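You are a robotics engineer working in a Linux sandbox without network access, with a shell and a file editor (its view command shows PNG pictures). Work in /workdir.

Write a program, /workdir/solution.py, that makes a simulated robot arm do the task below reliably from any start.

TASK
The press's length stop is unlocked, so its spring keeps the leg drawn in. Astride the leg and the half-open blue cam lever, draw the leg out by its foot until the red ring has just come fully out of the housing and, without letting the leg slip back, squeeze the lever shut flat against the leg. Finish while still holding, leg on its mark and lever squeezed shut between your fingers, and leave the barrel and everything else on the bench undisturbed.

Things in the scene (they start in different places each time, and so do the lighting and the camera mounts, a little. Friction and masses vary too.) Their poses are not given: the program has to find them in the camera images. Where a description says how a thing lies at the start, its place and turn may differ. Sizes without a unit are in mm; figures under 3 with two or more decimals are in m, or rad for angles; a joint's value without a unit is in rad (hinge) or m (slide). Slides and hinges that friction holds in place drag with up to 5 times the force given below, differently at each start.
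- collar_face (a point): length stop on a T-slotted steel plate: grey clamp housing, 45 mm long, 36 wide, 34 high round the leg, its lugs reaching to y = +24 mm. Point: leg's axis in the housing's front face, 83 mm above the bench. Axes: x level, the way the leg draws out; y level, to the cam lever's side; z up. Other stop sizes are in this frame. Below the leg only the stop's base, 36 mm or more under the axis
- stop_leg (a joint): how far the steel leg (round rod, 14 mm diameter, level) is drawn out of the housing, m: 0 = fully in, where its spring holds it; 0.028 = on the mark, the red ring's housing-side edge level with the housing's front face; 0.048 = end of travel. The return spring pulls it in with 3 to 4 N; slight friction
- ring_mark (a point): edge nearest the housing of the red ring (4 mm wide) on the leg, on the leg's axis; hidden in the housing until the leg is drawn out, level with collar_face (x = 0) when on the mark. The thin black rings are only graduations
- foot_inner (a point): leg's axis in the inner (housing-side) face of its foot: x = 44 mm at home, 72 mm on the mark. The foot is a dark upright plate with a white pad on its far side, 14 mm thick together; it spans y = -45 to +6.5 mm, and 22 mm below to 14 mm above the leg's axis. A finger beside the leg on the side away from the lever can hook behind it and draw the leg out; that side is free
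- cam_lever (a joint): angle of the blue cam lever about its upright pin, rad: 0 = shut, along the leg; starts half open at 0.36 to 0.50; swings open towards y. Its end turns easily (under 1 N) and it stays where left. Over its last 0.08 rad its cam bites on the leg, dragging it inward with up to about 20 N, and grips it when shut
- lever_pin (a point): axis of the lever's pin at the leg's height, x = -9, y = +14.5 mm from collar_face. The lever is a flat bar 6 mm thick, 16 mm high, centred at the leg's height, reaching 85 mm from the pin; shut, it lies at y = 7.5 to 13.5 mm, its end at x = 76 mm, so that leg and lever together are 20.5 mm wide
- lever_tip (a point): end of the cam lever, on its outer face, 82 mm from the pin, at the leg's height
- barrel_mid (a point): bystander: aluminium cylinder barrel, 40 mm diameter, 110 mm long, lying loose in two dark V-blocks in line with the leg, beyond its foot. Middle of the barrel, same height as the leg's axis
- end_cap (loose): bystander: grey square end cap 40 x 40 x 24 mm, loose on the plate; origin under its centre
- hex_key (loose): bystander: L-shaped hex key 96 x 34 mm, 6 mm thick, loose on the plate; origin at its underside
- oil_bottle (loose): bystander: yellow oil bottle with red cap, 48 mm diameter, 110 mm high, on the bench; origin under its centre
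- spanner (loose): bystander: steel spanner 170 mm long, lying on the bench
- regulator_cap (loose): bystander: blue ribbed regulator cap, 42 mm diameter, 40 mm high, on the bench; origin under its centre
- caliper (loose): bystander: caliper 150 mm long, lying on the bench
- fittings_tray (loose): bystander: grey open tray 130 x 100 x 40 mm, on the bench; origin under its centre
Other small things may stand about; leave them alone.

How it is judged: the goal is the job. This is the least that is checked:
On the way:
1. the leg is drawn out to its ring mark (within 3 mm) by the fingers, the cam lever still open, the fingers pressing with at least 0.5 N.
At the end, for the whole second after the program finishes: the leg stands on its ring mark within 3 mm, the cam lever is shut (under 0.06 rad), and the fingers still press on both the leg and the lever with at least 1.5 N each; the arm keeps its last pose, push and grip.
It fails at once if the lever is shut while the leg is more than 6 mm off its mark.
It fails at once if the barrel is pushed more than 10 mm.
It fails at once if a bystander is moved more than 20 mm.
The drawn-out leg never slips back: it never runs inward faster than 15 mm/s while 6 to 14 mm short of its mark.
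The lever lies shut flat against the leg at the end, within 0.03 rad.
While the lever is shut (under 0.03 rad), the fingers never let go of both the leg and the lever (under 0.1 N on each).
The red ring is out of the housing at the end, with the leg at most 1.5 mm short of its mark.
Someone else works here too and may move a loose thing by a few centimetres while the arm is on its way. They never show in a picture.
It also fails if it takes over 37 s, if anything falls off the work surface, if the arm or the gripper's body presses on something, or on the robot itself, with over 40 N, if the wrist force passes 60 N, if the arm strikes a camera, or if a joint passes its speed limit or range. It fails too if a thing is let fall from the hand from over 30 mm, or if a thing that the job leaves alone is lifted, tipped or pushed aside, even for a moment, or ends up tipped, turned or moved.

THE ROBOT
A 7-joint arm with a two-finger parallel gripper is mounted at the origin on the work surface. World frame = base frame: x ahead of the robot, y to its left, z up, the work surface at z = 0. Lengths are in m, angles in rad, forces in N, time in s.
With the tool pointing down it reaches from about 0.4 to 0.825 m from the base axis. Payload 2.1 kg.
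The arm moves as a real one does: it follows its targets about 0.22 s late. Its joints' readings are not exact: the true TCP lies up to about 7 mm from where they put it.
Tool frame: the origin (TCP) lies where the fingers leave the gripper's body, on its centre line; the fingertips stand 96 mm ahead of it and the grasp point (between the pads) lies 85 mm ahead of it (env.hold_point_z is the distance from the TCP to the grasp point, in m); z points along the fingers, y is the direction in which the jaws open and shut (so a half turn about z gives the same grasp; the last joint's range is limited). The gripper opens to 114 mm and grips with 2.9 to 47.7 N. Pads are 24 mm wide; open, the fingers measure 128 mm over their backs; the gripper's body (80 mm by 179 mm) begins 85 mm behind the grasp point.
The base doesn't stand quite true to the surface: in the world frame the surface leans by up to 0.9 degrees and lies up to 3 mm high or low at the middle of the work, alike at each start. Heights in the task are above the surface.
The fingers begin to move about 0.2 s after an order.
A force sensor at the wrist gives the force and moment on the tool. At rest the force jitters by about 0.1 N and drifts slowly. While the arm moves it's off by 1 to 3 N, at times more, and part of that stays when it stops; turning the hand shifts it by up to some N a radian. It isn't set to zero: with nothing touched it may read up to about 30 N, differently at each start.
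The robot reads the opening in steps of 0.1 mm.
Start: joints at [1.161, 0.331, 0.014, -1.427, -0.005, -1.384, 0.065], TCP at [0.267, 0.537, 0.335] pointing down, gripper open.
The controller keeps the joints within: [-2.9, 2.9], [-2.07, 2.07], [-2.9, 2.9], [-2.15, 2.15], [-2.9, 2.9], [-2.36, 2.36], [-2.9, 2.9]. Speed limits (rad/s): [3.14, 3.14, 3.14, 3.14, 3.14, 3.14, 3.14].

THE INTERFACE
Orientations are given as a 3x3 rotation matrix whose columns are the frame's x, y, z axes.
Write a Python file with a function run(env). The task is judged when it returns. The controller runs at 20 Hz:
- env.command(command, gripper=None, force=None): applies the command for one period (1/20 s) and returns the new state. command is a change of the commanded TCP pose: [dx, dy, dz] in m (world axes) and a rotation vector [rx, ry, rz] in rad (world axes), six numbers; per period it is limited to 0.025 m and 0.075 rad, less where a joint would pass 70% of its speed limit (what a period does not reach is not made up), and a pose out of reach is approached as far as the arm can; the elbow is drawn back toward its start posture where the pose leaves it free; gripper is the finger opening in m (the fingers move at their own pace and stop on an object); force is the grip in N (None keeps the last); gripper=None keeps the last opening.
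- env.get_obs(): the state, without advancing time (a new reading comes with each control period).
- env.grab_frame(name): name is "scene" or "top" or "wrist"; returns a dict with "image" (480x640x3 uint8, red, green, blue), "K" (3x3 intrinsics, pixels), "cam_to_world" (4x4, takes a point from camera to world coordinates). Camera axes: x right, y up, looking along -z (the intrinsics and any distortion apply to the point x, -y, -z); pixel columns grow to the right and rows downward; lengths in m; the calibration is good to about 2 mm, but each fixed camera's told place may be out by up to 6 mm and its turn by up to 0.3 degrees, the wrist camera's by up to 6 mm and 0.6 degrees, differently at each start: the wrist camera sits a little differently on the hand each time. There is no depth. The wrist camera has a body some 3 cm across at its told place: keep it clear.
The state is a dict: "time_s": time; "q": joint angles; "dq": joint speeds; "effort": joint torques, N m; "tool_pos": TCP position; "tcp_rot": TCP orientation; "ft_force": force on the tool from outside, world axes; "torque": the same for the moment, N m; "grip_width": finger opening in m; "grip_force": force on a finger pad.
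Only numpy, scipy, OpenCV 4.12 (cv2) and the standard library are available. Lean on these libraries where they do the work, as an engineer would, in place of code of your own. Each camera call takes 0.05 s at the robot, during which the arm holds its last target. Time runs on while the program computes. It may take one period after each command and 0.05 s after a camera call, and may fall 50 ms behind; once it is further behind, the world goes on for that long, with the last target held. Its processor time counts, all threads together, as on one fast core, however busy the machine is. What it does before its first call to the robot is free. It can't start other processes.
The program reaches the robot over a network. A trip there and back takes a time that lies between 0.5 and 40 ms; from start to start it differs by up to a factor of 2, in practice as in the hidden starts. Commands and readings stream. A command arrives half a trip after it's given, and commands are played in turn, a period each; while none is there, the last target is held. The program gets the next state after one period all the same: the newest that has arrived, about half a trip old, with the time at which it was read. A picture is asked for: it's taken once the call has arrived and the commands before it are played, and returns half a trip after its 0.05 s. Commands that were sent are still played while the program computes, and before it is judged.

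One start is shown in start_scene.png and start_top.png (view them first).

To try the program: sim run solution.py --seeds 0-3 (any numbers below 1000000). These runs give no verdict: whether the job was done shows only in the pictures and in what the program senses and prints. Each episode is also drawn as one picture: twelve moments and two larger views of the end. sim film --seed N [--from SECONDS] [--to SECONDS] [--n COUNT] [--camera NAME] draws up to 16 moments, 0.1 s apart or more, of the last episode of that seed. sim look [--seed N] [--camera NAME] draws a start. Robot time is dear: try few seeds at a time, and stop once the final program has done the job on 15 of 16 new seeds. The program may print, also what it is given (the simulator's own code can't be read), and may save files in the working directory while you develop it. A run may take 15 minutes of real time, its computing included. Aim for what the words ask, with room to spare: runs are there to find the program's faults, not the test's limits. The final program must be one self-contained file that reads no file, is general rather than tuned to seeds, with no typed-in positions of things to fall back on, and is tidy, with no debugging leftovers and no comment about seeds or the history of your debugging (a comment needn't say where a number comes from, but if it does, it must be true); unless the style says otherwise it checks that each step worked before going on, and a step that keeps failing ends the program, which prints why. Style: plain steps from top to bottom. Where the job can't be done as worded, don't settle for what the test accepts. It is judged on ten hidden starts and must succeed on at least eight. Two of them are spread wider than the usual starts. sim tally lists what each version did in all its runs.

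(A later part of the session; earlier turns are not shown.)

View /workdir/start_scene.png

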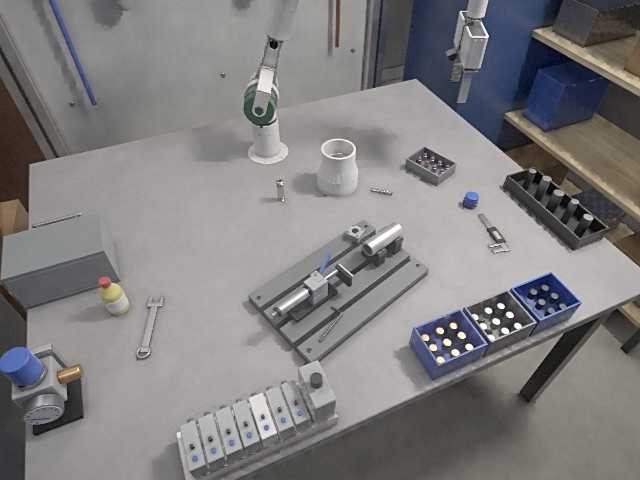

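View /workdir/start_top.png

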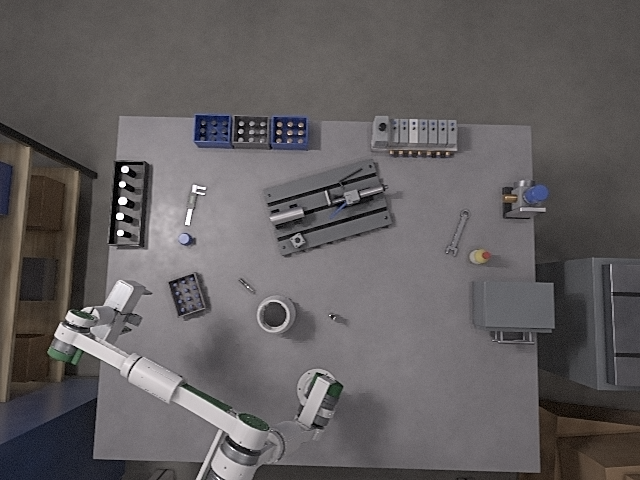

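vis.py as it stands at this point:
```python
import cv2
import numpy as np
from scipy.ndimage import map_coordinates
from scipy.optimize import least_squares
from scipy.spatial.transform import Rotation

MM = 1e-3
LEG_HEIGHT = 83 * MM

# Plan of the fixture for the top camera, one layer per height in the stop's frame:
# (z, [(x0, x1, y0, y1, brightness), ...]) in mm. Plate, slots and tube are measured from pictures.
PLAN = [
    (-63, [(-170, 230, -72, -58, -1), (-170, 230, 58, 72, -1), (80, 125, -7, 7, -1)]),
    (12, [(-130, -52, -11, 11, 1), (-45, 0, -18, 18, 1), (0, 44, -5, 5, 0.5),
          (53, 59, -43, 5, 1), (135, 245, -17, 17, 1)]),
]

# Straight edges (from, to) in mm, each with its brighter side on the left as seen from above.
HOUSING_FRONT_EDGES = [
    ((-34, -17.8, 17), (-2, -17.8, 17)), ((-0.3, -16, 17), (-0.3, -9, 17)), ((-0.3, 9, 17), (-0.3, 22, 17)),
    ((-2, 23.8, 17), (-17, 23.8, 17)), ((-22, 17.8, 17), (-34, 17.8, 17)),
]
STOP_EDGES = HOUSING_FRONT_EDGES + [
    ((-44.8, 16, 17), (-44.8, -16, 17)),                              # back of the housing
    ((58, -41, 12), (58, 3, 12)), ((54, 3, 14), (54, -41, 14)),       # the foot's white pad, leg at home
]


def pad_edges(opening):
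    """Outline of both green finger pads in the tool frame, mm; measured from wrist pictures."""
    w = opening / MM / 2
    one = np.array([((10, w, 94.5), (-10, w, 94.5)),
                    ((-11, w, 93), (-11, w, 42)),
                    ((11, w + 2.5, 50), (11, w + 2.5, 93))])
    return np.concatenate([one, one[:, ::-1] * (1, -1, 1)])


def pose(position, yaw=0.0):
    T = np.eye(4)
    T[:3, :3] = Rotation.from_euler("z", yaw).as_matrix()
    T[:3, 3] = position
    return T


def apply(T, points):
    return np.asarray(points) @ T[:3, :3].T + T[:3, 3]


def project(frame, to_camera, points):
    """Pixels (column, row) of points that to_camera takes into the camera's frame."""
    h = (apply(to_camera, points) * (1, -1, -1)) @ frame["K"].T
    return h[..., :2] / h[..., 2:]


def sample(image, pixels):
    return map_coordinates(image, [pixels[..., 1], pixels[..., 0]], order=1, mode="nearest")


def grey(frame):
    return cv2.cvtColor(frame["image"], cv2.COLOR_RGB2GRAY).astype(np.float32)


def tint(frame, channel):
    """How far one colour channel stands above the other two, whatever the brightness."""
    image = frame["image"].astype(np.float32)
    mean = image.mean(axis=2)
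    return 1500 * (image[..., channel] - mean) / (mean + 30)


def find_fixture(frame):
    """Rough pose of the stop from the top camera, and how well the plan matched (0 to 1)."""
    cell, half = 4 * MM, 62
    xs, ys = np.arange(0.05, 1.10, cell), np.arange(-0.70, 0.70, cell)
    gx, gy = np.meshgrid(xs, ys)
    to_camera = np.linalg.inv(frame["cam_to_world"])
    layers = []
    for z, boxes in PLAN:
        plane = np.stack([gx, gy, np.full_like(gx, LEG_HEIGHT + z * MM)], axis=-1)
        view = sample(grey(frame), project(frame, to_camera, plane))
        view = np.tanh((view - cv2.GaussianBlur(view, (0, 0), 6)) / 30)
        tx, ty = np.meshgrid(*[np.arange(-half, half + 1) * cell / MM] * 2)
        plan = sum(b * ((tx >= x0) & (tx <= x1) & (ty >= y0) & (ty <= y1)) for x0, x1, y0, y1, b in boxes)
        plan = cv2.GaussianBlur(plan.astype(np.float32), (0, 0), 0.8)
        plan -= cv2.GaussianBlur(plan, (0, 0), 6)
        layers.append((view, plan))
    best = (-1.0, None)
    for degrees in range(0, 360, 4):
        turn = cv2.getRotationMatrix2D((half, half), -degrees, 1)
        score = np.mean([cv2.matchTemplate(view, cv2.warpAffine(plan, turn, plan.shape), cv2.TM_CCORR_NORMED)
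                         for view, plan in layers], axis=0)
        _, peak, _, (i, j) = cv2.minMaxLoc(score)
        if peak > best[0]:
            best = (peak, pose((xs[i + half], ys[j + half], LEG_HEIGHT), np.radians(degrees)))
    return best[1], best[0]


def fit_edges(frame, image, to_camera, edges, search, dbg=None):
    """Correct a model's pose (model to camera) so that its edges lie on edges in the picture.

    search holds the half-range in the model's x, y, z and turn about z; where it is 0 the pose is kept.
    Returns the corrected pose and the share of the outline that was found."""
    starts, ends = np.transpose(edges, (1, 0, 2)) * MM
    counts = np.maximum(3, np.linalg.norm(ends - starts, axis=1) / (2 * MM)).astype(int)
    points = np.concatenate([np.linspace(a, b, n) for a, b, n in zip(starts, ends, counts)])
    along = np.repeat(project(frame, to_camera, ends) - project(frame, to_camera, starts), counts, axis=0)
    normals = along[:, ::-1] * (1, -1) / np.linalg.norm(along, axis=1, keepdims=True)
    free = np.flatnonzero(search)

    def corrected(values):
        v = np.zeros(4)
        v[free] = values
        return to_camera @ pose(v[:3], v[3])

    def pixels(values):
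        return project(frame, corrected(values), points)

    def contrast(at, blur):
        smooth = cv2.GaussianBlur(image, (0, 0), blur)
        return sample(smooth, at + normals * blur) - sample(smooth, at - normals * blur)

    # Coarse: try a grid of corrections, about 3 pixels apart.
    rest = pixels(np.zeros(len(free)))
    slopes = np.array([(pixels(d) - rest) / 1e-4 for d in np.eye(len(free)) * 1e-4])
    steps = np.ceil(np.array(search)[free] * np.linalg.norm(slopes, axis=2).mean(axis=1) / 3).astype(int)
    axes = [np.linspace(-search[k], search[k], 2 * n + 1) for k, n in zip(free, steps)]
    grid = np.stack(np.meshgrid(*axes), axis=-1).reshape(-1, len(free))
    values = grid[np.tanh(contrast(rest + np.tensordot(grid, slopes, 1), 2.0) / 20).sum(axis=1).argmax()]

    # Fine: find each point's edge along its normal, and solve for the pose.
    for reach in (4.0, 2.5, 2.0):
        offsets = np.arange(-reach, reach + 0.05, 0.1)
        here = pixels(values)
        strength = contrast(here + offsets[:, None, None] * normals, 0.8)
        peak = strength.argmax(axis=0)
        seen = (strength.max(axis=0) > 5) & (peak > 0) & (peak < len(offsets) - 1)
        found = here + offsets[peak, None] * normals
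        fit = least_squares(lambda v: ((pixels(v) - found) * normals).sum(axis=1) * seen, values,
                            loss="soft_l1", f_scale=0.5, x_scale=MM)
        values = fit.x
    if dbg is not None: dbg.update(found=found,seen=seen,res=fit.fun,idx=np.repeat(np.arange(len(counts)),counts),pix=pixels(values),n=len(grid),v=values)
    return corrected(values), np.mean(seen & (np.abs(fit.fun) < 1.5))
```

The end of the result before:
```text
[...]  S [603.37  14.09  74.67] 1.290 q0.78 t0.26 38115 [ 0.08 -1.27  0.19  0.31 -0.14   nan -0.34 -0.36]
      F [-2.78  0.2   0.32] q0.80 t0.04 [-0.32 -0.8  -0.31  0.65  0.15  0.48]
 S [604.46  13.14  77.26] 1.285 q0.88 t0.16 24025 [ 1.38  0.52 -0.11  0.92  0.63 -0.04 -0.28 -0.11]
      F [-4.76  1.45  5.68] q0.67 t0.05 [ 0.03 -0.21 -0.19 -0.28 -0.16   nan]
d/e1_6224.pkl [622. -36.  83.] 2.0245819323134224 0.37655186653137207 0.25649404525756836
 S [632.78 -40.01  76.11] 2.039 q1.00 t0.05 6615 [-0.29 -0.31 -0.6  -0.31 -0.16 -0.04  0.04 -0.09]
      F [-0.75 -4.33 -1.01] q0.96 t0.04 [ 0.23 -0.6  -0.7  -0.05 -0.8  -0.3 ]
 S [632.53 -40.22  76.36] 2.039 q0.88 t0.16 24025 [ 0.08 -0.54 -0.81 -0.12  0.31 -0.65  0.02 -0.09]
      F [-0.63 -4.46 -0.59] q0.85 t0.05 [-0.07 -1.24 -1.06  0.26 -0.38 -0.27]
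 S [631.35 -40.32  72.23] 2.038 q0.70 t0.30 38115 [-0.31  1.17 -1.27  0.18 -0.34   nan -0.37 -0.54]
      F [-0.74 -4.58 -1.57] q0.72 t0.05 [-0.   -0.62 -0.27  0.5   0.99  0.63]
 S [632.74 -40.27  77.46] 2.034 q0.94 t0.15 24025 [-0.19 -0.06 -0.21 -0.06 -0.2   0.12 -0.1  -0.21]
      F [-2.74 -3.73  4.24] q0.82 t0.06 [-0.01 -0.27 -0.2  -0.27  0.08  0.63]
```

```bash
cd /workdir; sed -i 's/((-11, w, 93), (-11, w, 42))/((-10.6, w, 93), (-10.6, w, 42))/; s/((11, w + 2.5, 50), (11, w + 2.5, 93))/((10.7, w + 2.5, 50), (10.7, w + 2.5, 93))/' vis.py
cat > mot.py <<'E'

def ring_offset(frame, stop_to_camera):
    x = np.arange(-1, 14, 0.1)
    strip = np.stack(np.meshgrid(x, np.linspace(-3, 3, 13), [6.8]), axis=-1)[:, :, 0] * MM
    red = sample(tint(frame, 0), project(frame, stop_to_camera, strip)).mean(axis=0)
    red -= np.median(red[-30:])
    peak = red.argmax()
    edge = peak + np.argmax(red[peak:] < red[peak] / 2)
    print('ring', red[::5].round().astype(int))
    return (x[edge] - 4.05) * MM


class Arm:
    def __init__(self, env):
        self.env = env
        self.state = env.get_obs()

    def tcp(self):
        T = pose(self.state["tool_pos"])
        T[:3, :3] = self.state["tcp_rot"]
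        return T

    def step(self, shift=(0, 0, 0), turn=(0, 0, 0), **grip):
        self.state = self.env.command(np.r_[shift, turn], **grip)

    def wait(self, seconds):
        for _ in range(round(seconds * 20)):
            self.step()

    def glide(self, shift, seconds, turn=(0, 0, 0), opening=None):
        t = np.linspace(0, 1, round(seconds * 20) + 1)
        s = t * t * (3 - 2 * t)
        w0 = self.state["grip_width"]
        for done, part in zip(s[1:], np.diff(s)):
            self.step(np.multiply(shift, part), np.multiply(turn, part), gripper=None if opening is None else w0 + (opening - w0) * done)
        self.wait(0.6)

    def move_to(self, stop, point, seconds, **kw):
        turn = Rotation.from_matrix(stop[:3, :3] @ np.diag([-1, 1, -1]) @ self.state["tcp_rot"].T).as_rotvec()
        if abs(self.state["q"][6] - turn[2]) > np.pi:
            turn *= 1 - 2 * np.pi / np.linalg.norm(turn)
        self.glide(apply(stop, np.multiply(point, MM)) - self.state["tool_pos"], seconds, turn, **kw)


def run(env):
    np.set_printoptions(precision=2,suppress=True,linewidth=200)
    arm = Arm(env)
    stop, q = find_fixture(env.grab_frame("top"))
    arm.move_to(stop, (45, 15, 240), 3.5)
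    f = env.grab_frame("wrist")
    C = np.linalg.inv(f["cam_to_world"])
    hand, q1 = fit_edges(f, tint(f, 1), C @ arm.tcp(), pad_edges(arm.state["grip_width"]), (.009, .009, .009, 0))
    A, q2 = fit_edges(f, grey(f), C @ stop, STOP_EDGES, (.025, .025, .012, .08))
    stop = arm.tcp() @ np.linalg.inv(hand) @ A
    print(q, q1, q2, stop[:3, 3] * 1e3)
    def look(edges, search):
        f = env.grab_frame("wrist")
        A, q = fit_edges(f, grey(f), hand @ np.linalg.inv(arm.tcp()) @ stop, edges, search)
        S = arm.tcp() @ np.linalg.inv(hand) @ A
        print(arm.state['time_s'], q, 'shift', apply(np.linalg.inv(stop), S[:3, 3]) * 1e3, 'tcp', apply(np.linalg.inv(S), arm.state['tool_pos']) * 1e3)
        return f, A, S
    arm.move_to(stop, (50, 15, 140), 1.3)
    f, A, stop = look(STOP_EDGES, (.005, .005, .006, .02))
    arm.move_to(stop, (22, 33, 125), 1.0, opening=.096)
    arm.move_to(stop, (22, 33, 78), 1.3)
    f, A, S = look(HOUSING_FRONT_EDGES, (.004, .004, 0, 0))
    arm.move_to(S, (29, 38, 78), 0.6)
    arm.move_to(S, (59, 38, 78), 1.8)
    R = stop[:3, :3]
    for k in range(2):
        f, A, S = look(HOUSING_FRONT_EDGES, (.004, .004, 0, 0))
        r = ring_offset(f, A); print('ring', r * 1e3)
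        if k == 0: arm.glide(R @ (0.001 - r, 0, 0), 0.4)
    arm.step(force=35)
    arm.glide(R @ (0, -.032, 0), 2.0, opening=.032)
    f, A, S = look(HOUSING_FRONT_EDGES, (.004, .004, 0, 0))
    print('ring', ring_offset(f, A) * 1e3)
    y = apply(np.linalg.inv(S), arm.state['tool_pos'])[1]
    arm.glide(R @ (0, .00325 - y, 0), 0.4)
    arm.glide((0, 0, 0), 2.5, opening=.014)
    f, A, S = look(HOUSING_FRONT_EDGES, (.004, .004, 0, 0))
    print('ring', ring_offset(f, A) * 1e3)
    arm.wait(1)
    f, A, S = look(HOUSING_FRONT_EDGES, (.004, .004, 0, 0))
    print('ring', ring_offset(f, A) * 1e3)
E
cat > wrap.txt <<'E'

_run = run
def run(env):
    import pickle
    L = dict(obs=[], frames=[])
    class E:
        hold_point_z = env.hold_point_z
        def get_obs(s): return env.get_obs()
        def command(s, c, **k):
            o = env.command(c, **k); L['obs'].append((np.array(c), k, o)); return o
        def grab_frame(s, n):
            f = env.grab_frame(n); L['frames'].append((n, env.get_obs(), f)); return f
    try: _run(E())
    finally:
        tag = int(abs(L['frames'][0][2]['cam_to_world'][:3, 3].sum()) * 1e6) % 100000
        print('log', tag); pickle.dump(L, open('d/r_%d.pkl' % tag, 'wb'))
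E
cat vis.py mot.py wrap.txt > dev.py; sim run dev.py --seeds 3-4
```

```text
seed 3: ran (24.16 s, 0.41 s of it while the program computed)
  peaks (forces smoothed over 0.04 s; joint_speed as a share of its limit): {'wrist_N': 6.27, 'joint_speed': 0.17}
  printed:
    0.3491823673248291 0.9553571428571429 0.9897959183673469 [ 586.58 -117.34   75.29]
    6.5333 0.9387755102040817 shift [-0.58  1.17  1.05] tcp [ 49.2   15.51 136.7 ]
    10.1 0.9736842105263158 shift [-0.64  0.43  0.  ] tcp [22.51 32.47 77.79]
    13.7667 0.9736842105263158 shift [-0.39  0.74  0.  ] tcp [57.93 37.98 78.32]
    ring [-18  12  97 289 453 490 413 210  82  20   3   0   0   0   0   0  -1   0  -1  -1  -3  -1  -1   0   0   0   0   0   1   0]
    ring -1.5500000000000007
    14.8333 0.9473684210526315 shift [-0.23  0.82  0.  ] tcp [60.4  37.81 77.82]
    ring [-20 -13  21 107 340 462 520 540 542 535 510 410 197  70  19   3   1   0   0   1   1   0   0   0  -1   0   0   0   0   0]
    ring 0.8499999999999988
    17.55 1.0 shift [-0.2   0.44  0.  ] tcp [59.77  6.21 77.88]
    ring [-15  14  99 337 423 471 480 481 476 444 345 151  50  12   2   0   0   0   0  -1  -1  -1  -1   0  -1   0   0   0   1   0]
    ring 0.24999999999999914
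    21.7167 1.0 shift [-0.03  0.33  0.  ] tcp [60.02  2.55 78.02]
    ring [-19  -4  52 223 384 455 481 488 489 479 416 261 102  31   5   1   0   0   1   0   0   0   0   0  -2   0   0   0   1   0]
    ring 0.5499999999999989
    22.7833 1.0 shift [-0.06  0.33  0.  ] tcp [60.05  2.55 78.  ]
    ring [-18  -5  50 213 387 455 481 488 489 484 418 273 106  33   6   2   1   2   1   2   1   0   1   0  -1  -1   0   0   0   1]
    ring 0.5499999999999989
    log 50668
seed 4: ran (24.14 s, 0.43 s of it while the program computed)
  peaks (forces smoothed over 0.04 s; joint_speed as a share of its limit): {'wrist_N': 7.22, 'joint_speed': 0.26}
  printed:
    0.3783809244632721 0.9464285714285714 0.9897959183673469 [479.32  54.94  78.8 ]
    6.55 0.8775510204081632 shift [-0.49  0.33  0.04] tcp [ 48.94  15.63 138.55]
    10.1083 0.7368421052631579 shift [-0.67  0.42 -0.  ] tcp [23.21 32.54 77.99]
    13.7667 0.631578947368421 shift [-0.47  0.55  0.  ] tcp [58.61 38.22 78.05]
    ring [ -7   4  49 170 333 411 443 426 362 162  62  17   2   0   0   0   0   0   0   1   2  -1  -6   2   1   0   1   0   0  -1]
    ring -0.6500000000000012
    14.8333 0.6578947368421053 shift [-0.38  0.8   0.  ] tcp [60.16 37.97 78.06]
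    ring [-11  -3  23 100 249 412 442 440 479 494 471 412 206  70  20   4   0   0   0   0   0   0   1   2   0  -6   2   1   0   0]
    ring 0.9499999999999984
    17.55 0.9473684210526315 shift [-0.47  0.01  0.  ] tcp [58.69  6.45 77.85]
    ring [ -7   0  36 136 256 321 363 313 214  81  29   5   0  -1  -1  -1  -1  -1  -1   0   0  -8  -3   1   0   0   0   0   0   0]
    ring -0.9500000000000011
    21.7167 0.9736842105263158 shift [-0.43  0.01  0.  ] tcp [59.01  2.36 77.33]
    ring [ -8  -2  31 131 266 353 380 364 331 151  54  14   2   0   0   1   1   1   0   2   3  -3  -6   2   0   0   0   0   0  -1]
    ring -0.6500000000000012
    22.7833 0.9736842105263158 shift [-0.38  0.    0.  ] tcp [59.    2.29 77.33]
    ring [ -8  -1  33 136 269 353 379 362 327 140  49  13   1   0   1   1   1   1   1   1   3  -4  -5   2   1   0   1   0   0   0]
    ring -0.6500000000000012
    log 11069
seed 3 drawn, picture: /workdir/pics/film_6_3.png
seed 4 drawn, picture: /workdir/pics/film_6_4.png
2 run
```

```bash
cd /workdir; cat > show.py <<'E'
import sys,pickle,numpy as np,cv2
np.set_printoptions(precision=2,suppress=True,linewidth=200,floatmode='fixed')
t0=float(sys.argv[1]);n=int(sys.argv[2]);rows=[]
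for tag in sys.argv[3:]:
    L=pickle.load(open(f'd/r_{tag}.pkl','rb'));ob=L['obs']
    R=ob[-1][2]['tcp_rot']@np.diag([-1,1,-1]);k=next(i for i,o in enumerate(ob) if o[2]['time_s']>t0);z=ob[k][2]
    cmd=np.cumsum([o[0][:3] for o in ob[k:]],0)
    print(tag)
    for i in range(k,len(ob),n):
        o=ob[i][2];print('%.2f'%o['time_s'],cmd[i-k]@R*1e3,(o['tool_pos']-z['tool_pos'])@R*1e3,'F',(o['ft_force']-z['ft_force'])@R,'w %.1f g %.1f'%(o['grip_width']*1e3,o['grip_force']),ob[i][1].get('gripper'))
    rows.append(np.hstack([f['image'][:400,200:520,::-1] for _,o,f in L['frames'][3:]][-6:]))
w=max(r.shape[1] for r in rows)
cv2.imwrite('m.png',np.vstack([np.pad(r,((0,0),(0,w-r.shape[1]),(0,0))) for r in rows]))
E
python3 show.py 8.0 4 50668 11069
```

View /workdir/m.png

View /workdir/pics/film_6_4.png

```text
50668
8.05 [0.00 0.00 0.00] [0.00 0.00 0.00] F [0.00 0.00 0.00] w 96.0 g 0.0 None
8.25 [-0.00 -0.00 -0.21] [-0.14 -0.07 -0.06] F [ 0.11  0.06 -0.16] w 96.0 g 0.0 None
8.45 [-0.01 -0.00 -4.71] [-0.24 -0.16 -0.63] F [-0.04  0.07 -0.06] w 96.0 g 0.0 None
8.65 [ -0.03  -0.00 -13.47] [-0.29 -0.22 -3.11] F [0.34 0.03 0.40] w 96.0 g 0.0 None
8.85 [ -0.05  -0.01 -24.36] [ -0.29  -0.28 -11.61] F [ 0.10  0.28 -0.02] w 96.0 g 0.0 None
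9.05 [ -0.07  -0.01 -35.24] [ -0.30  -0.19 -22.89] F [ 0.58 -0.12 -0.36] w 96.0 g 0.0 None
9.25 [ -0.09  -0.01 -44.00] [ -0.35  -0.17 -33.78] F [0.12 0.28 0.29] w 96.0 g 0.0 None
9.45 [ -0.10  -0.01 -48.50] [ -0.37  -0.14 -42.54] F [-0.27  0.39  0.27] w 96.0 g 0.0 None
9.65 [ -0.10  -0.01 -48.71] [ -0.37  -0.15 -47.23] F [-0.06  0.17 -0.10] w 96.0 g 0.0 None
9.85 [ -0.10  -0.01 -48.71] [ -0.36  -0.20 -48.43] F [-0.01  0.02  0.12] w 96.0 g 0.0 None
10.05 [ -0.10  -0.01 -48.71] [ -0.35  -0.18 -48.86] F [0.13 0.08 0.01] w 96.0 g 0.0 None
10.32 [  0.91   0.85 -48.68] [ -0.35  -0.07 -49.33] F [-0.18  0.14  0.06] w 96.0 g 0.0 None
10.52 [  3.94   3.44 -48.58] [  0.67   1.10 -50.40] F [0.07 0.37 0.05] w 96.0 g 0.0 None
10.72 [  6.25   5.42 -48.50] [  2.15   3.35 -49.47] F [-0.15 -0.18 -0.41] w 96.0 g 0.0 None
10.92 [  6.38   5.52 -48.49] [  4.76   4.90 -48.75] F [-0.19  0.21  0.10] w 96.0 g 0.0 None
11.12 [  6.38   5.52 -48.49] [  5.85   5.29 -48.58] F [ 0.02 -0.13 -0.14] w 96.0 g 0.0 None
11.32 [  6.38   5.52 -48.49] [  6.73   5.23 -48.55] F [-0.10  0.35 -0.25] w 96.0 g 0.0 None
11.52 [  6.95   5.53 -48.50] [  7.18   5.16 -48.54] F [ 0.08  0.07 -0.27] w 96.0 g 0.0 None
11.72 [  9.26   5.55 -48.51] [  7.26   5.30 -48.53] F [ 0.15  0.22 -0.21] w 96.0 g 0.0 None
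11.92 [ 12.89   5.58 -48.54] [  8.29   5.52 -48.57] F [ 0.05 -0.14 -0.11] w 96.0 g 0.0 None
12.12 [ 17.36   5.61 -48.57] [  9.01   5.77 -48.60] F [-0.57  0.04  0.01] w 96.0 g 0.0 None
12.32 [ 22.19   5.65 -48.61] [  9.76   5.93 -48.54] F [-2.47 -0.01 -2.09] w 96.0 g 1.3 None
12.52 [ 26.90   5.69 -48.64] [ 16.99   5.83 -48.44] F [-4.36  0.39 -0.85] w 96.0 g 2.0 None
12.72 [ 31.01   5.72 -48.67] [ 24.44   5.74 -48.31] F [-3.71  0.49 -0.04] w 96.0 g 2.1 None
12.92 [ 34.03   5.74 -48.69] [ 29.58   5.71 -48.25] F [-4.06  0.06  0.56] w 96.0 g 2.1 None
13.12 [ 35.50   5.75 -48.70] [ 33.00   5.70 -48.22] F [-4.35  0.97  1.56] w 96.0 g 2.2 None
13.32 [ 35.57   5.76 -48.70] [ 34.73   5.70 -48.23] F [-4.50  1.07  2.72] w 96.0 g 2.2 None
13.52 [ 35.57   5.76 -48.70] [ 35.12   5.74 -48.28] F [-4.44  1.06  3.39] w 96.0 g 2.2 None
13.72 [ 35.57   5.76 -48.70] [ 35.25   5.69 -48.32] F [-4.39  1.42  3.90] w 96.0 g 2.2 None
13.98 [ 36.37   5.76 -48.70] [ 35.46   5.66 -48.49] F [-4.25  1.62  4.15] w 96.0 g 2.2 None
14.18 [ 38.01   5.76 -48.70] [ 35.91   5.63 -48.61] F [-4.30  1.64  4.15] w 96.0 g 2.2 None
14.38 [ 38.12   5.76 -48.70] [ 37.32   5.58 -48.87] F [-4.36  1.19  4.11] w 96.0 g 2.2 None
14.58 [ 38.12   5.76 -48.70] [ 37.77   5.54 -48.88] F [-4.48  1.06  3.64] w 96.0 g 2.2 None
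14.78 [ 38.12   5.76 -48.70] [ 37.90   5.57 -48.87] F [-4.48  1.10  3.20] w 96.0 g 2.2 None
15.05 [ 38.12   5.53 -48.70] [ 37.93   5.58 -48.89] F [-4.58  1.10  2.87] w 96.0 g 2.2 0.095547913
15.25 [ 38.12   3.82 -48.70] [ 38.06   5.47 -48.90] F [-4.37  1.11  2.93] w 95.8 g 2.2 0.09212327099999999
15.45 [ 38.12   0.76 -48.71] [ 38.47   4.28 -48.99] F [-4.53  0.20  0.19] w 93.0 g 2.2 0.08601012499999999
15.65 [ 38.13  -3.26 -48.71] [ 38.92   1.30 -48.82] F [-4.18 -0.10  0.38] w 87.4 g 2.2 0.077976619
15.85 [ 38.14  -7.85 -48.72] [ 38.98  -2.67 -48.77] F [-4.07  0.61  0.19] w 79.8 g 2.0 0.06879089699999999
16.05 [ 38.15 -12.63 -48.73] [ 39.01  -7.16 -48.79] F [-3.51  0.73  0.06] w 70.7 g 1.7 0.059221103
16.25 [ 38.15 -17.22 -48.74] [ 38.42 -11.90 -48.82] F [-3.41  0.29  0.86] w 61.2 g 1.7 0.050035381
16.45 [ 38.16 -21.24 -48.74] [ 38.78 -16.51 -48.84] F [-2.30  0.67  0.54] w 51.9 g 2.5 0.042001875
16.65 [ 38.17 -24.30 -48.75] [ 38.57 -20.66 -48.89] F [-2.23  0.96  0.55] w 43.6 g 2.2 0.035888729
16.85 [ 38.17 -26.01 -48.75] [ 37.82 -23.88 -48.93] F [-2.60  0.15 -0.59] w 37.0 g 2.1 0.032464087
17.05 [ 38.17 -26.24 -48.75] [ 37.32 -25.85 -48.92] F [-2.82  0.12 -0.27] w 33.0 g 2.0 None
17.25 [ 38.17 -26.24 -48.75] [ 37.40 -26.34 -48.89] F [-3.22  0.13 -0.69] w 32.0 g 2.1 None
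17.45 [ 38.17 -26.24 -48.75] [ 37.40 -26.36 -48.89] F [-3.53  0.09 -0.94] w 32.0 g 2.3 None
17.72 [ 38.17 -26.70 -48.75] [ 37.40 -26.36 -48.90] F [-3.80  0.28 -1.05] w 32.0 g 2.5 None
17.92 [ 38.17 -28.74 -48.75] [ 37.45 -26.52 -48.87] F [-4.03  0.23 -1.29] w 32.0 g 2.5 None
18.12 [ 38.18 -29.20 -48.76] [ 37.43 -26.87 -48.84] F [-4.07  3.81  1.54] w 32.0 g 2.4 None
18.32 [ 38.18 -29.20 -48.76] [ 37.41 -27.09 -48.95] F [-3.99  3.88  1.59] w 32.0 g 2.4 None
18.52 [ 38.18 -29.20 -48.76] [ 37.42 -27.10 -48.94] F [-4.10  4.13  1.84] w 32.0 g 2.4 None
18.72 [ 38.18 -29.20 -48.76] [ 37.43 -27.13 -48.94] F [-4.05  4.19  1.90] w 32.0 g 2.4 0.031919885312
18.92 [ 38.18 -29.20 -48.76] [ 37.40 -27.22 -48.98] F [-4.07  3.70  1.44] w 31.9 g 2.4 0.031288449024
19.12 [ 38.18 -29.20 -48.76] [ 37.44 -27.40 -49.00] F [-4.10  2.97  0.75] w 31.4 g 2.5 0.030131583999999996
19.32 [ 38.18 -29.20 -48.76] [ 37.58 -27.87 -48.99] F [-4.34  2.55  0.25] w 30.4 g 2.5 0.028559906815999996
19.52 [ 38.18 -29.20 -48.76] [ 37.70 -28.47 -49.03] F [-4.46  2.36 -0.28] w 28.8 g 2.6 0.026684034048
19.72 [ 38.18 -29.20 -48.76] [ 37.80 -29.24 -49.01] F [-4.37  1.51 -1.23] w 27.1 g 2.6 0.024614582272
19.92 [ 38.18 -29.20 -48.76] [ 37.89 -30.03 -49.01] F [-4.73  0.21 -2.85] w 25.0 g 2.7 0.022462168063999997
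20.12 [ 38.18 -29.20 -48.76] [ 37.91 -30.34 -48.79] F [-4.72  0.33 -1.65] w 23.0 g 3.9 0.020337407999999998
20.32 [ 38.18 -29.20 -48.76] [ 37.91 -29.59 -48.75] F [-4.62  0.96 -1.23] w 20.8 g 4.2 0.018350918655999998
20.52 [ 38.18 -29.20 -48.76] [ 37.83 -29.78 -48.78] F [-4.59  0.14 -1.65] w 19.1 g 18.4 0.016613316608
20.72 [ 38.18 -29.20 -48.76] [ 37.77 -30.12 -48.77] F [-4.64  0.04 -1.67] w 17.8 g 35.0 0.015235218432
20.92 [ 38.18 -29.20 -48.76] [ 37.75 -30.13 -48.79] F [-4.52 -0.14 -1.61] w 17.8 g 35.0 0.014327240703999999
21.12 [ 38.18 -29.20 -48.76] [ 37.76 -30.13 -48.77] F [-4.66 -0.18 -1.67] w 17.8 g 35.2 0.013999999999999999
21.32 [ 38.18 -29.20 -48.76] [ 37.79 -30.12 -48.81] F [-4.64 -0.17 -1.73] w 17.8 g 35.1 None
21.52 [ 38.18 -29.20 -48.76] [ 37.79 -30.13 -48.79] F [-4.60 -0.31 -1.64] w 17.8 g 35.3 None
21.72 [ 38.18 -29.20 -48.76] [ 37.81 -30.12 -48.79] F [-4.86 -0.49 -1.64] w 17.8 g 35.3 None
21.98 [ 38.18 -29.20 -48.76] [ 37.83 -30.17 -48.76] F [-4.99 -1.08 -1.22] w 17.8 g 35.3 None
22.18 [ 38.18 -29.20 -48.76] [ 37.77 -30.13 -48.81] F [-4.83 -1.07 -1.15] w 17.8 g 35.3 None
22.38 [ 38.18 -29.20 -48.76] [ 37.85 -30.13 -48.79] F [-4.82 -0.96 -1.16] w 17.8 g 35.3 None
22.58 [ 38.18 -29.20 -48.76] [ 37.82 -30.14 -48.79] F [-4.90 -1.11 -1.14] w 17.8 g 35.3 None
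22.78 [ 38.18 -29.20 -48.76] [ 37.81 -30.13 -48.80] F [-4.91 -1.11 -1.05] w 17.8 g 35.3 None
11069
8.01 [0.00 0.00 0.00] [0.00 0.00 0.00] F [0.00 0.00 0.00] w 96.0 g 0.0 None
8.21 [0.00 0.00 0.00] [ 0.15 -0.10 -0.07] F [-0.18 -0.20 -0.15] w 96.0 g 0.0 None
8.41 [ 0.05 -0.01 -3.04] [ 0.55 -0.11 -0.37] F [-0.16  0.24 -0.00] w 96.0 g 0.0 None
8.61 [  0.17  -0.05 -10.78] [ 0.66 -0.27 -2.31] F [-0.65  0.02 -0.00] w 96.0 g 0.0 None
8.81 [  0.33  -0.09 -21.12] [  0.80  -0.26 -10.07] F [-0.38 -0.04  0.21] w 96.0 g 0.0 None
9.01 [  0.50  -0.14 -31.98] [  1.03  -0.26 -20.50] F [-0.58  0.05 -0.08] w 96.0 g 0.0 None
9.21 [  0.65  -0.18 -41.28] [  1.22  -0.27 -31.17] F [-0.18  0.05  0.58] w 96.0 g 0.0 None
9.41 [  0.74  -0.20 -46.92] [  1.36  -0.30 -40.26] F [0.05 0.04 0.13] w 96.0 g 0.0 None
9.61 [  0.75  -0.21 -47.73] [  1.42  -0.29 -45.82] F [-0.72 -0.15 -0.08] w 96.0 g 0.0 None
9.81 [  0.75  -0.21 -47.73] [  1.46  -0.36 -47.44] F [-0.61 -0.27  0.02] w 96.0 g 0.0 None
10.01 [  0.75  -0.21 -47.73] [  1.47  -0.37 -47.75] F [-0.51 -0.12  0.15] w 96.0 g 0.0 None
10.27 [  1.18   0.20 -47.73] [  1.50  -0.34 -47.83] F [-0.40  0.01  0.01] w 96.0 g 0.0 None
10.47 [  3.63   2.54 -47.72] [  1.48   0.18 -48.24] F [-0.67  0.06  0.10] w 96.0 g 0.0 None
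10.67 [  6.07   4.89 -47.72] [  3.53   2.35 -49.19] F [-0.56  0.15  0.03] w 96.0 g 0.0 None
10.87 [  6.50   5.29 -47.72] [  6.08   4.35 -48.54] F [-0.38  0.33  0.13] w 96.0 g 0.0 None
11.07 [  6.50   5.29 -47.72] [  7.03   5.01 -48.02] F [-0.20 -0.00  0.21] w 96.0 g 0.0 None
11.27 [  6.50   5.29 -47.72] [  7.18   5.16 -47.87] F [-0.33  0.01  0.10] w 96.0 g 0.0 None
11.47 [  6.77   5.29 -47.72] [  7.24   5.19 -47.87] F [-0.41  0.16  0.22] w 96.0 g 0.0 None
11.67 [  8.72   5.31 -47.71] [  7.63   5.27 -47.86] F [-0.16 -0.09 -0.10] w 96.0 g 0.0 None
11.87 [ 12.15   5.33 -47.69] [  9.31   5.71 -47.92] F [-0.57  0.04  0.13] w 96.0 g 0.0 None
12.07 [ 16.57   5.36 -47.67] [ 10.00   5.80 -47.91] F [-1.87 -0.51 -0.67] w 96.0 g 0.7 None
12.27 [ 21.49   5.39 -47.64] [ 10.95   5.71 -47.81] F [-4.29  1.23  0.48] w 96.0 g 2.1 None
12.47 [ 26.40   5.42 -47.62] [ 18.94   5.66 -47.75] F [-4.64  2.39  1.50] w 96.0 g 2.0 None
12.67 [ 30.82   5.45 -47.59] [ 25.72   5.71 -47.71] F [-4.41  2.68  2.27] w 96.0 g 2.1 None
12.87 [ 34.26   5.47 -47.57] [ 30.64   5.74 -47.71] F [-4.62  3.27  2.64] w 96.0 g 2.2 None
13.07 [ 36.21   5.48 -47.56] [ 34.15   5.69 -47.73] F [-4.74  3.03  2.38] w 96.0 g 2.2 None
13.27 [ 36.48   5.49 -47.56] [ 36.20   5.74 -47.71] F [-4.62  3.08  2.73] w 96.0 g 2.2 None
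13.47 [ 36.48   5.49 -47.56] [ 36.76   5.74 -47.70] F [-4.71  2.86  2.56] w 96.0 g 2.2 None
13.67 [ 36.48   5.49 -47.56] [ 36.94   5.71 -47.68] F [-4.66  2.93  2.59] w 96.0 g 2.2 None
13.93 [ 36.74   5.49 -47.56] [ 37.09   5.73 -47.70] F [-4.58  2.83  2.55] w 96.0 g 2.2 None
14.13 [ 37.87   5.50 -47.56] [ 37.32   5.73 -47.68] F [-4.61  2.77  2.32] w 96.0 g 2.2 None
14.33 [ 38.13   5.50 -47.56] [ 38.11   5.72 -47.66] F [-4.79  3.09  2.27] w 96.0 g 2.2 None
14.53 [ 38.13   5.50 -47.56] [ 38.44   5.72 -47.66] F [-4.71  2.88  2.68] w 96.0 g 2.2 None
14.73 [ 38.13   5.50 -47.56] [ 38.59   5.76 -47.68] F [-4.64  2.88  2.45] w 96.0 g 2.2 None
15.00 [ 38.13   5.44 -47.56] [ 38.78   5.73 -47.65] F [-4.84  2.80  2.44] w 96.0 g 2.2 0.095893977875
15.20 [ 38.14   4.12 -47.55] [ 38.90   5.70 -47.69] F [-5.00  2.92  2.57] w 95.9 g 2.2 0.093261484375
15.40 [ 38.16   1.37 -47.54] [ 39.63   4.63 -47.66] F [-5.05  2.91  2.54] w 93.7 g 2.2 0.087748450875
15.60 [ 38.19  -2.44 -47.53] [ 39.91   2.09 -47.65] F [-4.61  3.00  2.66] w 88.8 g 2.2 0.08012302137499999
15.80 [ 38.22  -6.93 -47.52] [ 39.95  -1.54 -47.70] F [-4.60  3.11  2.30] w 81.5 g 2.1 0.071153339875
16.00 [ 38.25 -11.70 -47.50] [ 39.99  -5.93 -47.70] F [-5.02  2.88  1.92] w 72.8 g 2.1 0.061607550375
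16.20 [ 38.29 -16.38 -47.48] [ 40.07 -10.69 -47.69] F [-4.47  3.38  1.82] w 63.2 g 2.1 0.052253796875
16.40 [ 38.32 -20.57 -47.47] [ 40.18 -15.54 -47.79] F [-3.45  2.94  1.31] w 53.8 g 2.6 0.043860223375
16.60 [ 38.34 -23.90 -47.46] [ 40.30 -19.82 -47.77] F [-3.75  2.41  0.95] w 45.2 g 2.4 0.037194973874999995
16.80 [ 38.36 -25.99 -47.45] [ 40.23 -23.31 -47.76] F [-3.09  2.25  0.65] w 38.2 g 2.1 0.033026192375
17.00 [ 38.36 -26.50 -47.45] [ 39.41 -25.65 -47.74] F [-3.08  2.44  0.05] w 33.5 g 1.9 None
17.20 [ 38.36 -26.50 -47.45] [ 37.33 -26.51 -47.71] F [-4.21  2.85  0.15] w 32.0 g 2.0 None
17.40 [ 38.36 -26.50 -47.45] [ 37.32 -26.53 -47.76] F [-4.96  3.18  1.11] w 32.0 g 2.3 None
17.67 [ 38.36 -26.64 -47.45] [ 37.31 -26.57 -47.80] F [-5.02  3.59  2.53] w 32.0 g 2.3 None
17.87 [ 38.38 -28.68 -47.44] [ 37.30 -26.70 -47.79] F [-5.03  3.91  1.43] w 32.0 g 2.3 None
18.07 [ 38.39 -29.70 -47.44] [ 37.33 -27.68 -47.91] F [-5.04  4.22  1.18] w 32.0 g 2.5 None
18.27 [ 38.39 -29.70 -47.44] [ 37.42 -28.51 -47.99] F [-5.20  4.15  0.82] w 32.0 g 2.5 None
18.47 [ 38.39 -29.70 -47.44] [ 37.43 -28.75 -47.99] F [-5.03  4.15  1.10] w 32.0 g 2.5 None
18.67 [ 38.39 -29.70 -47.44] [ 37.48 -28.91 -48.04] F [-4.92  4.18  1.44] w 32.0 g 2.5 0.031982683264
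18.87 [ 38.39 -29.70 -47.44] [ 37.48 -29.06 -48.05] F [-5.14  4.17  1.80] w 32.0 g 2.5 0.031499888
19.07 [ 38.39 -29.70 -47.44] [ 37.51 -29.24 -48.11] F [-5.00  4.06  2.33] w 31.6 g 2.5 0.030464009855999997
19.27 [ 38.39 -29.70 -47.44] [ 37.59 -29.62 -48.09] F [-5.01  3.03  1.53] w 30.6 g 2.5 0.028985665407999996
19.47 [ 38.39 -29.70 -47.44] [ 37.65 -30.19 -48.08] F [-5.16  1.79  0.47] w 29.2 g 2.6 0.027175471231999995
19.67 [ 38.39 -29.70 -47.44] [ 37.71 -30.86 -48.11] F [-5.32  0.06 -0.28] w 27.4 g 2.6 0.025144043903999998
19.87 [ 38.39 -29.70 -47.44] [ 37.78 -31.64 -48.11] F [-5.41 -1.64 -2.24] w 25.5 g 2.5 0.023001999999999998
20.07 [ 38.39 -29.70 -47.44] [ 37.78 -31.15 -48.12] F [-5.78  1.00  0.33] w 23.4 g 3.6 0.020859956096
20.27 [ 38.39 -29.70 -47.44] [ 37.80 -30.43 -48.25] F [-5.91  2.59  1.31] w 21.3 g 4.5 0.018828528767999998
20.47 [ 38.39 -29.70 -47.44] [ 37.81 -30.16 -48.29] F [-5.87  3.32  1.98] w 19.4 g 13.4 0.017018334592
20.67 [ 38.39 -29.70 -47.44] [ 37.74 -30.52 -48.31] F [-5.76  2.09  1.34] w 17.9 g 31.6 0.015539990143999996
20.87 [ 38.39 -29.70 -47.44] [ 37.70 -30.60 -48.31] F [-5.86  1.95  1.21] w 17.7 g 35.2 0.014504112
21.07 [ 38.39 -29.70 -47.44] [ 37.69 -30.64 -48.28] F [-5.87  2.31  0.86] w 17.7 g 35.3 0.014021316736
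21.27 [ 38.39 -29.70 -47.44] [ 37.69 -30.65 -48.28] F [-5.83  2.65  0.77] w 17.7 g 35.4 None
21.47 [ 38.39 -29.70 -47.44] [ 37.69 -30.65 -48.29] F [-6.11  2.72  0.64] w 17.7 g 35.4 None
21.67 [ 38.39 -29.70 -47.44] [ 37.72 -30.66 -48.30] F [-6.13  3.04  0.42] w 17.7 g 35.5 None
21.93 [ 38.39 -29.70 -47.44] [ 37.74 -30.71 -48.29] F [-6.21  3.17  0.30] w 17.7 g 35.5 None
22.13 [ 38.39 -29.70 -47.44] [ 37.73 -30.70 -48.27] F [-6.24  3.41  0.09] w 17.7 g 35.6 None
22.33 [ 38.39 -29.70 -47.44] [ 37.72 -30.72 -48.28] F [-6.33  3.48 -0.12] w 17.7 g 35.6 None
22.53 [ 38.39 -29.70 -47.44] [ 37.72 -30.74 -48.26] F [-6.23  3.55 -0.26] w 17.7 g 35.7 None
22.73 [ 38.39 -29.70 -47.44] [ 37.74 -30.75 -48.27] F [-6.40  3.63 -0.34] w 17.7 g 35.7 None
```

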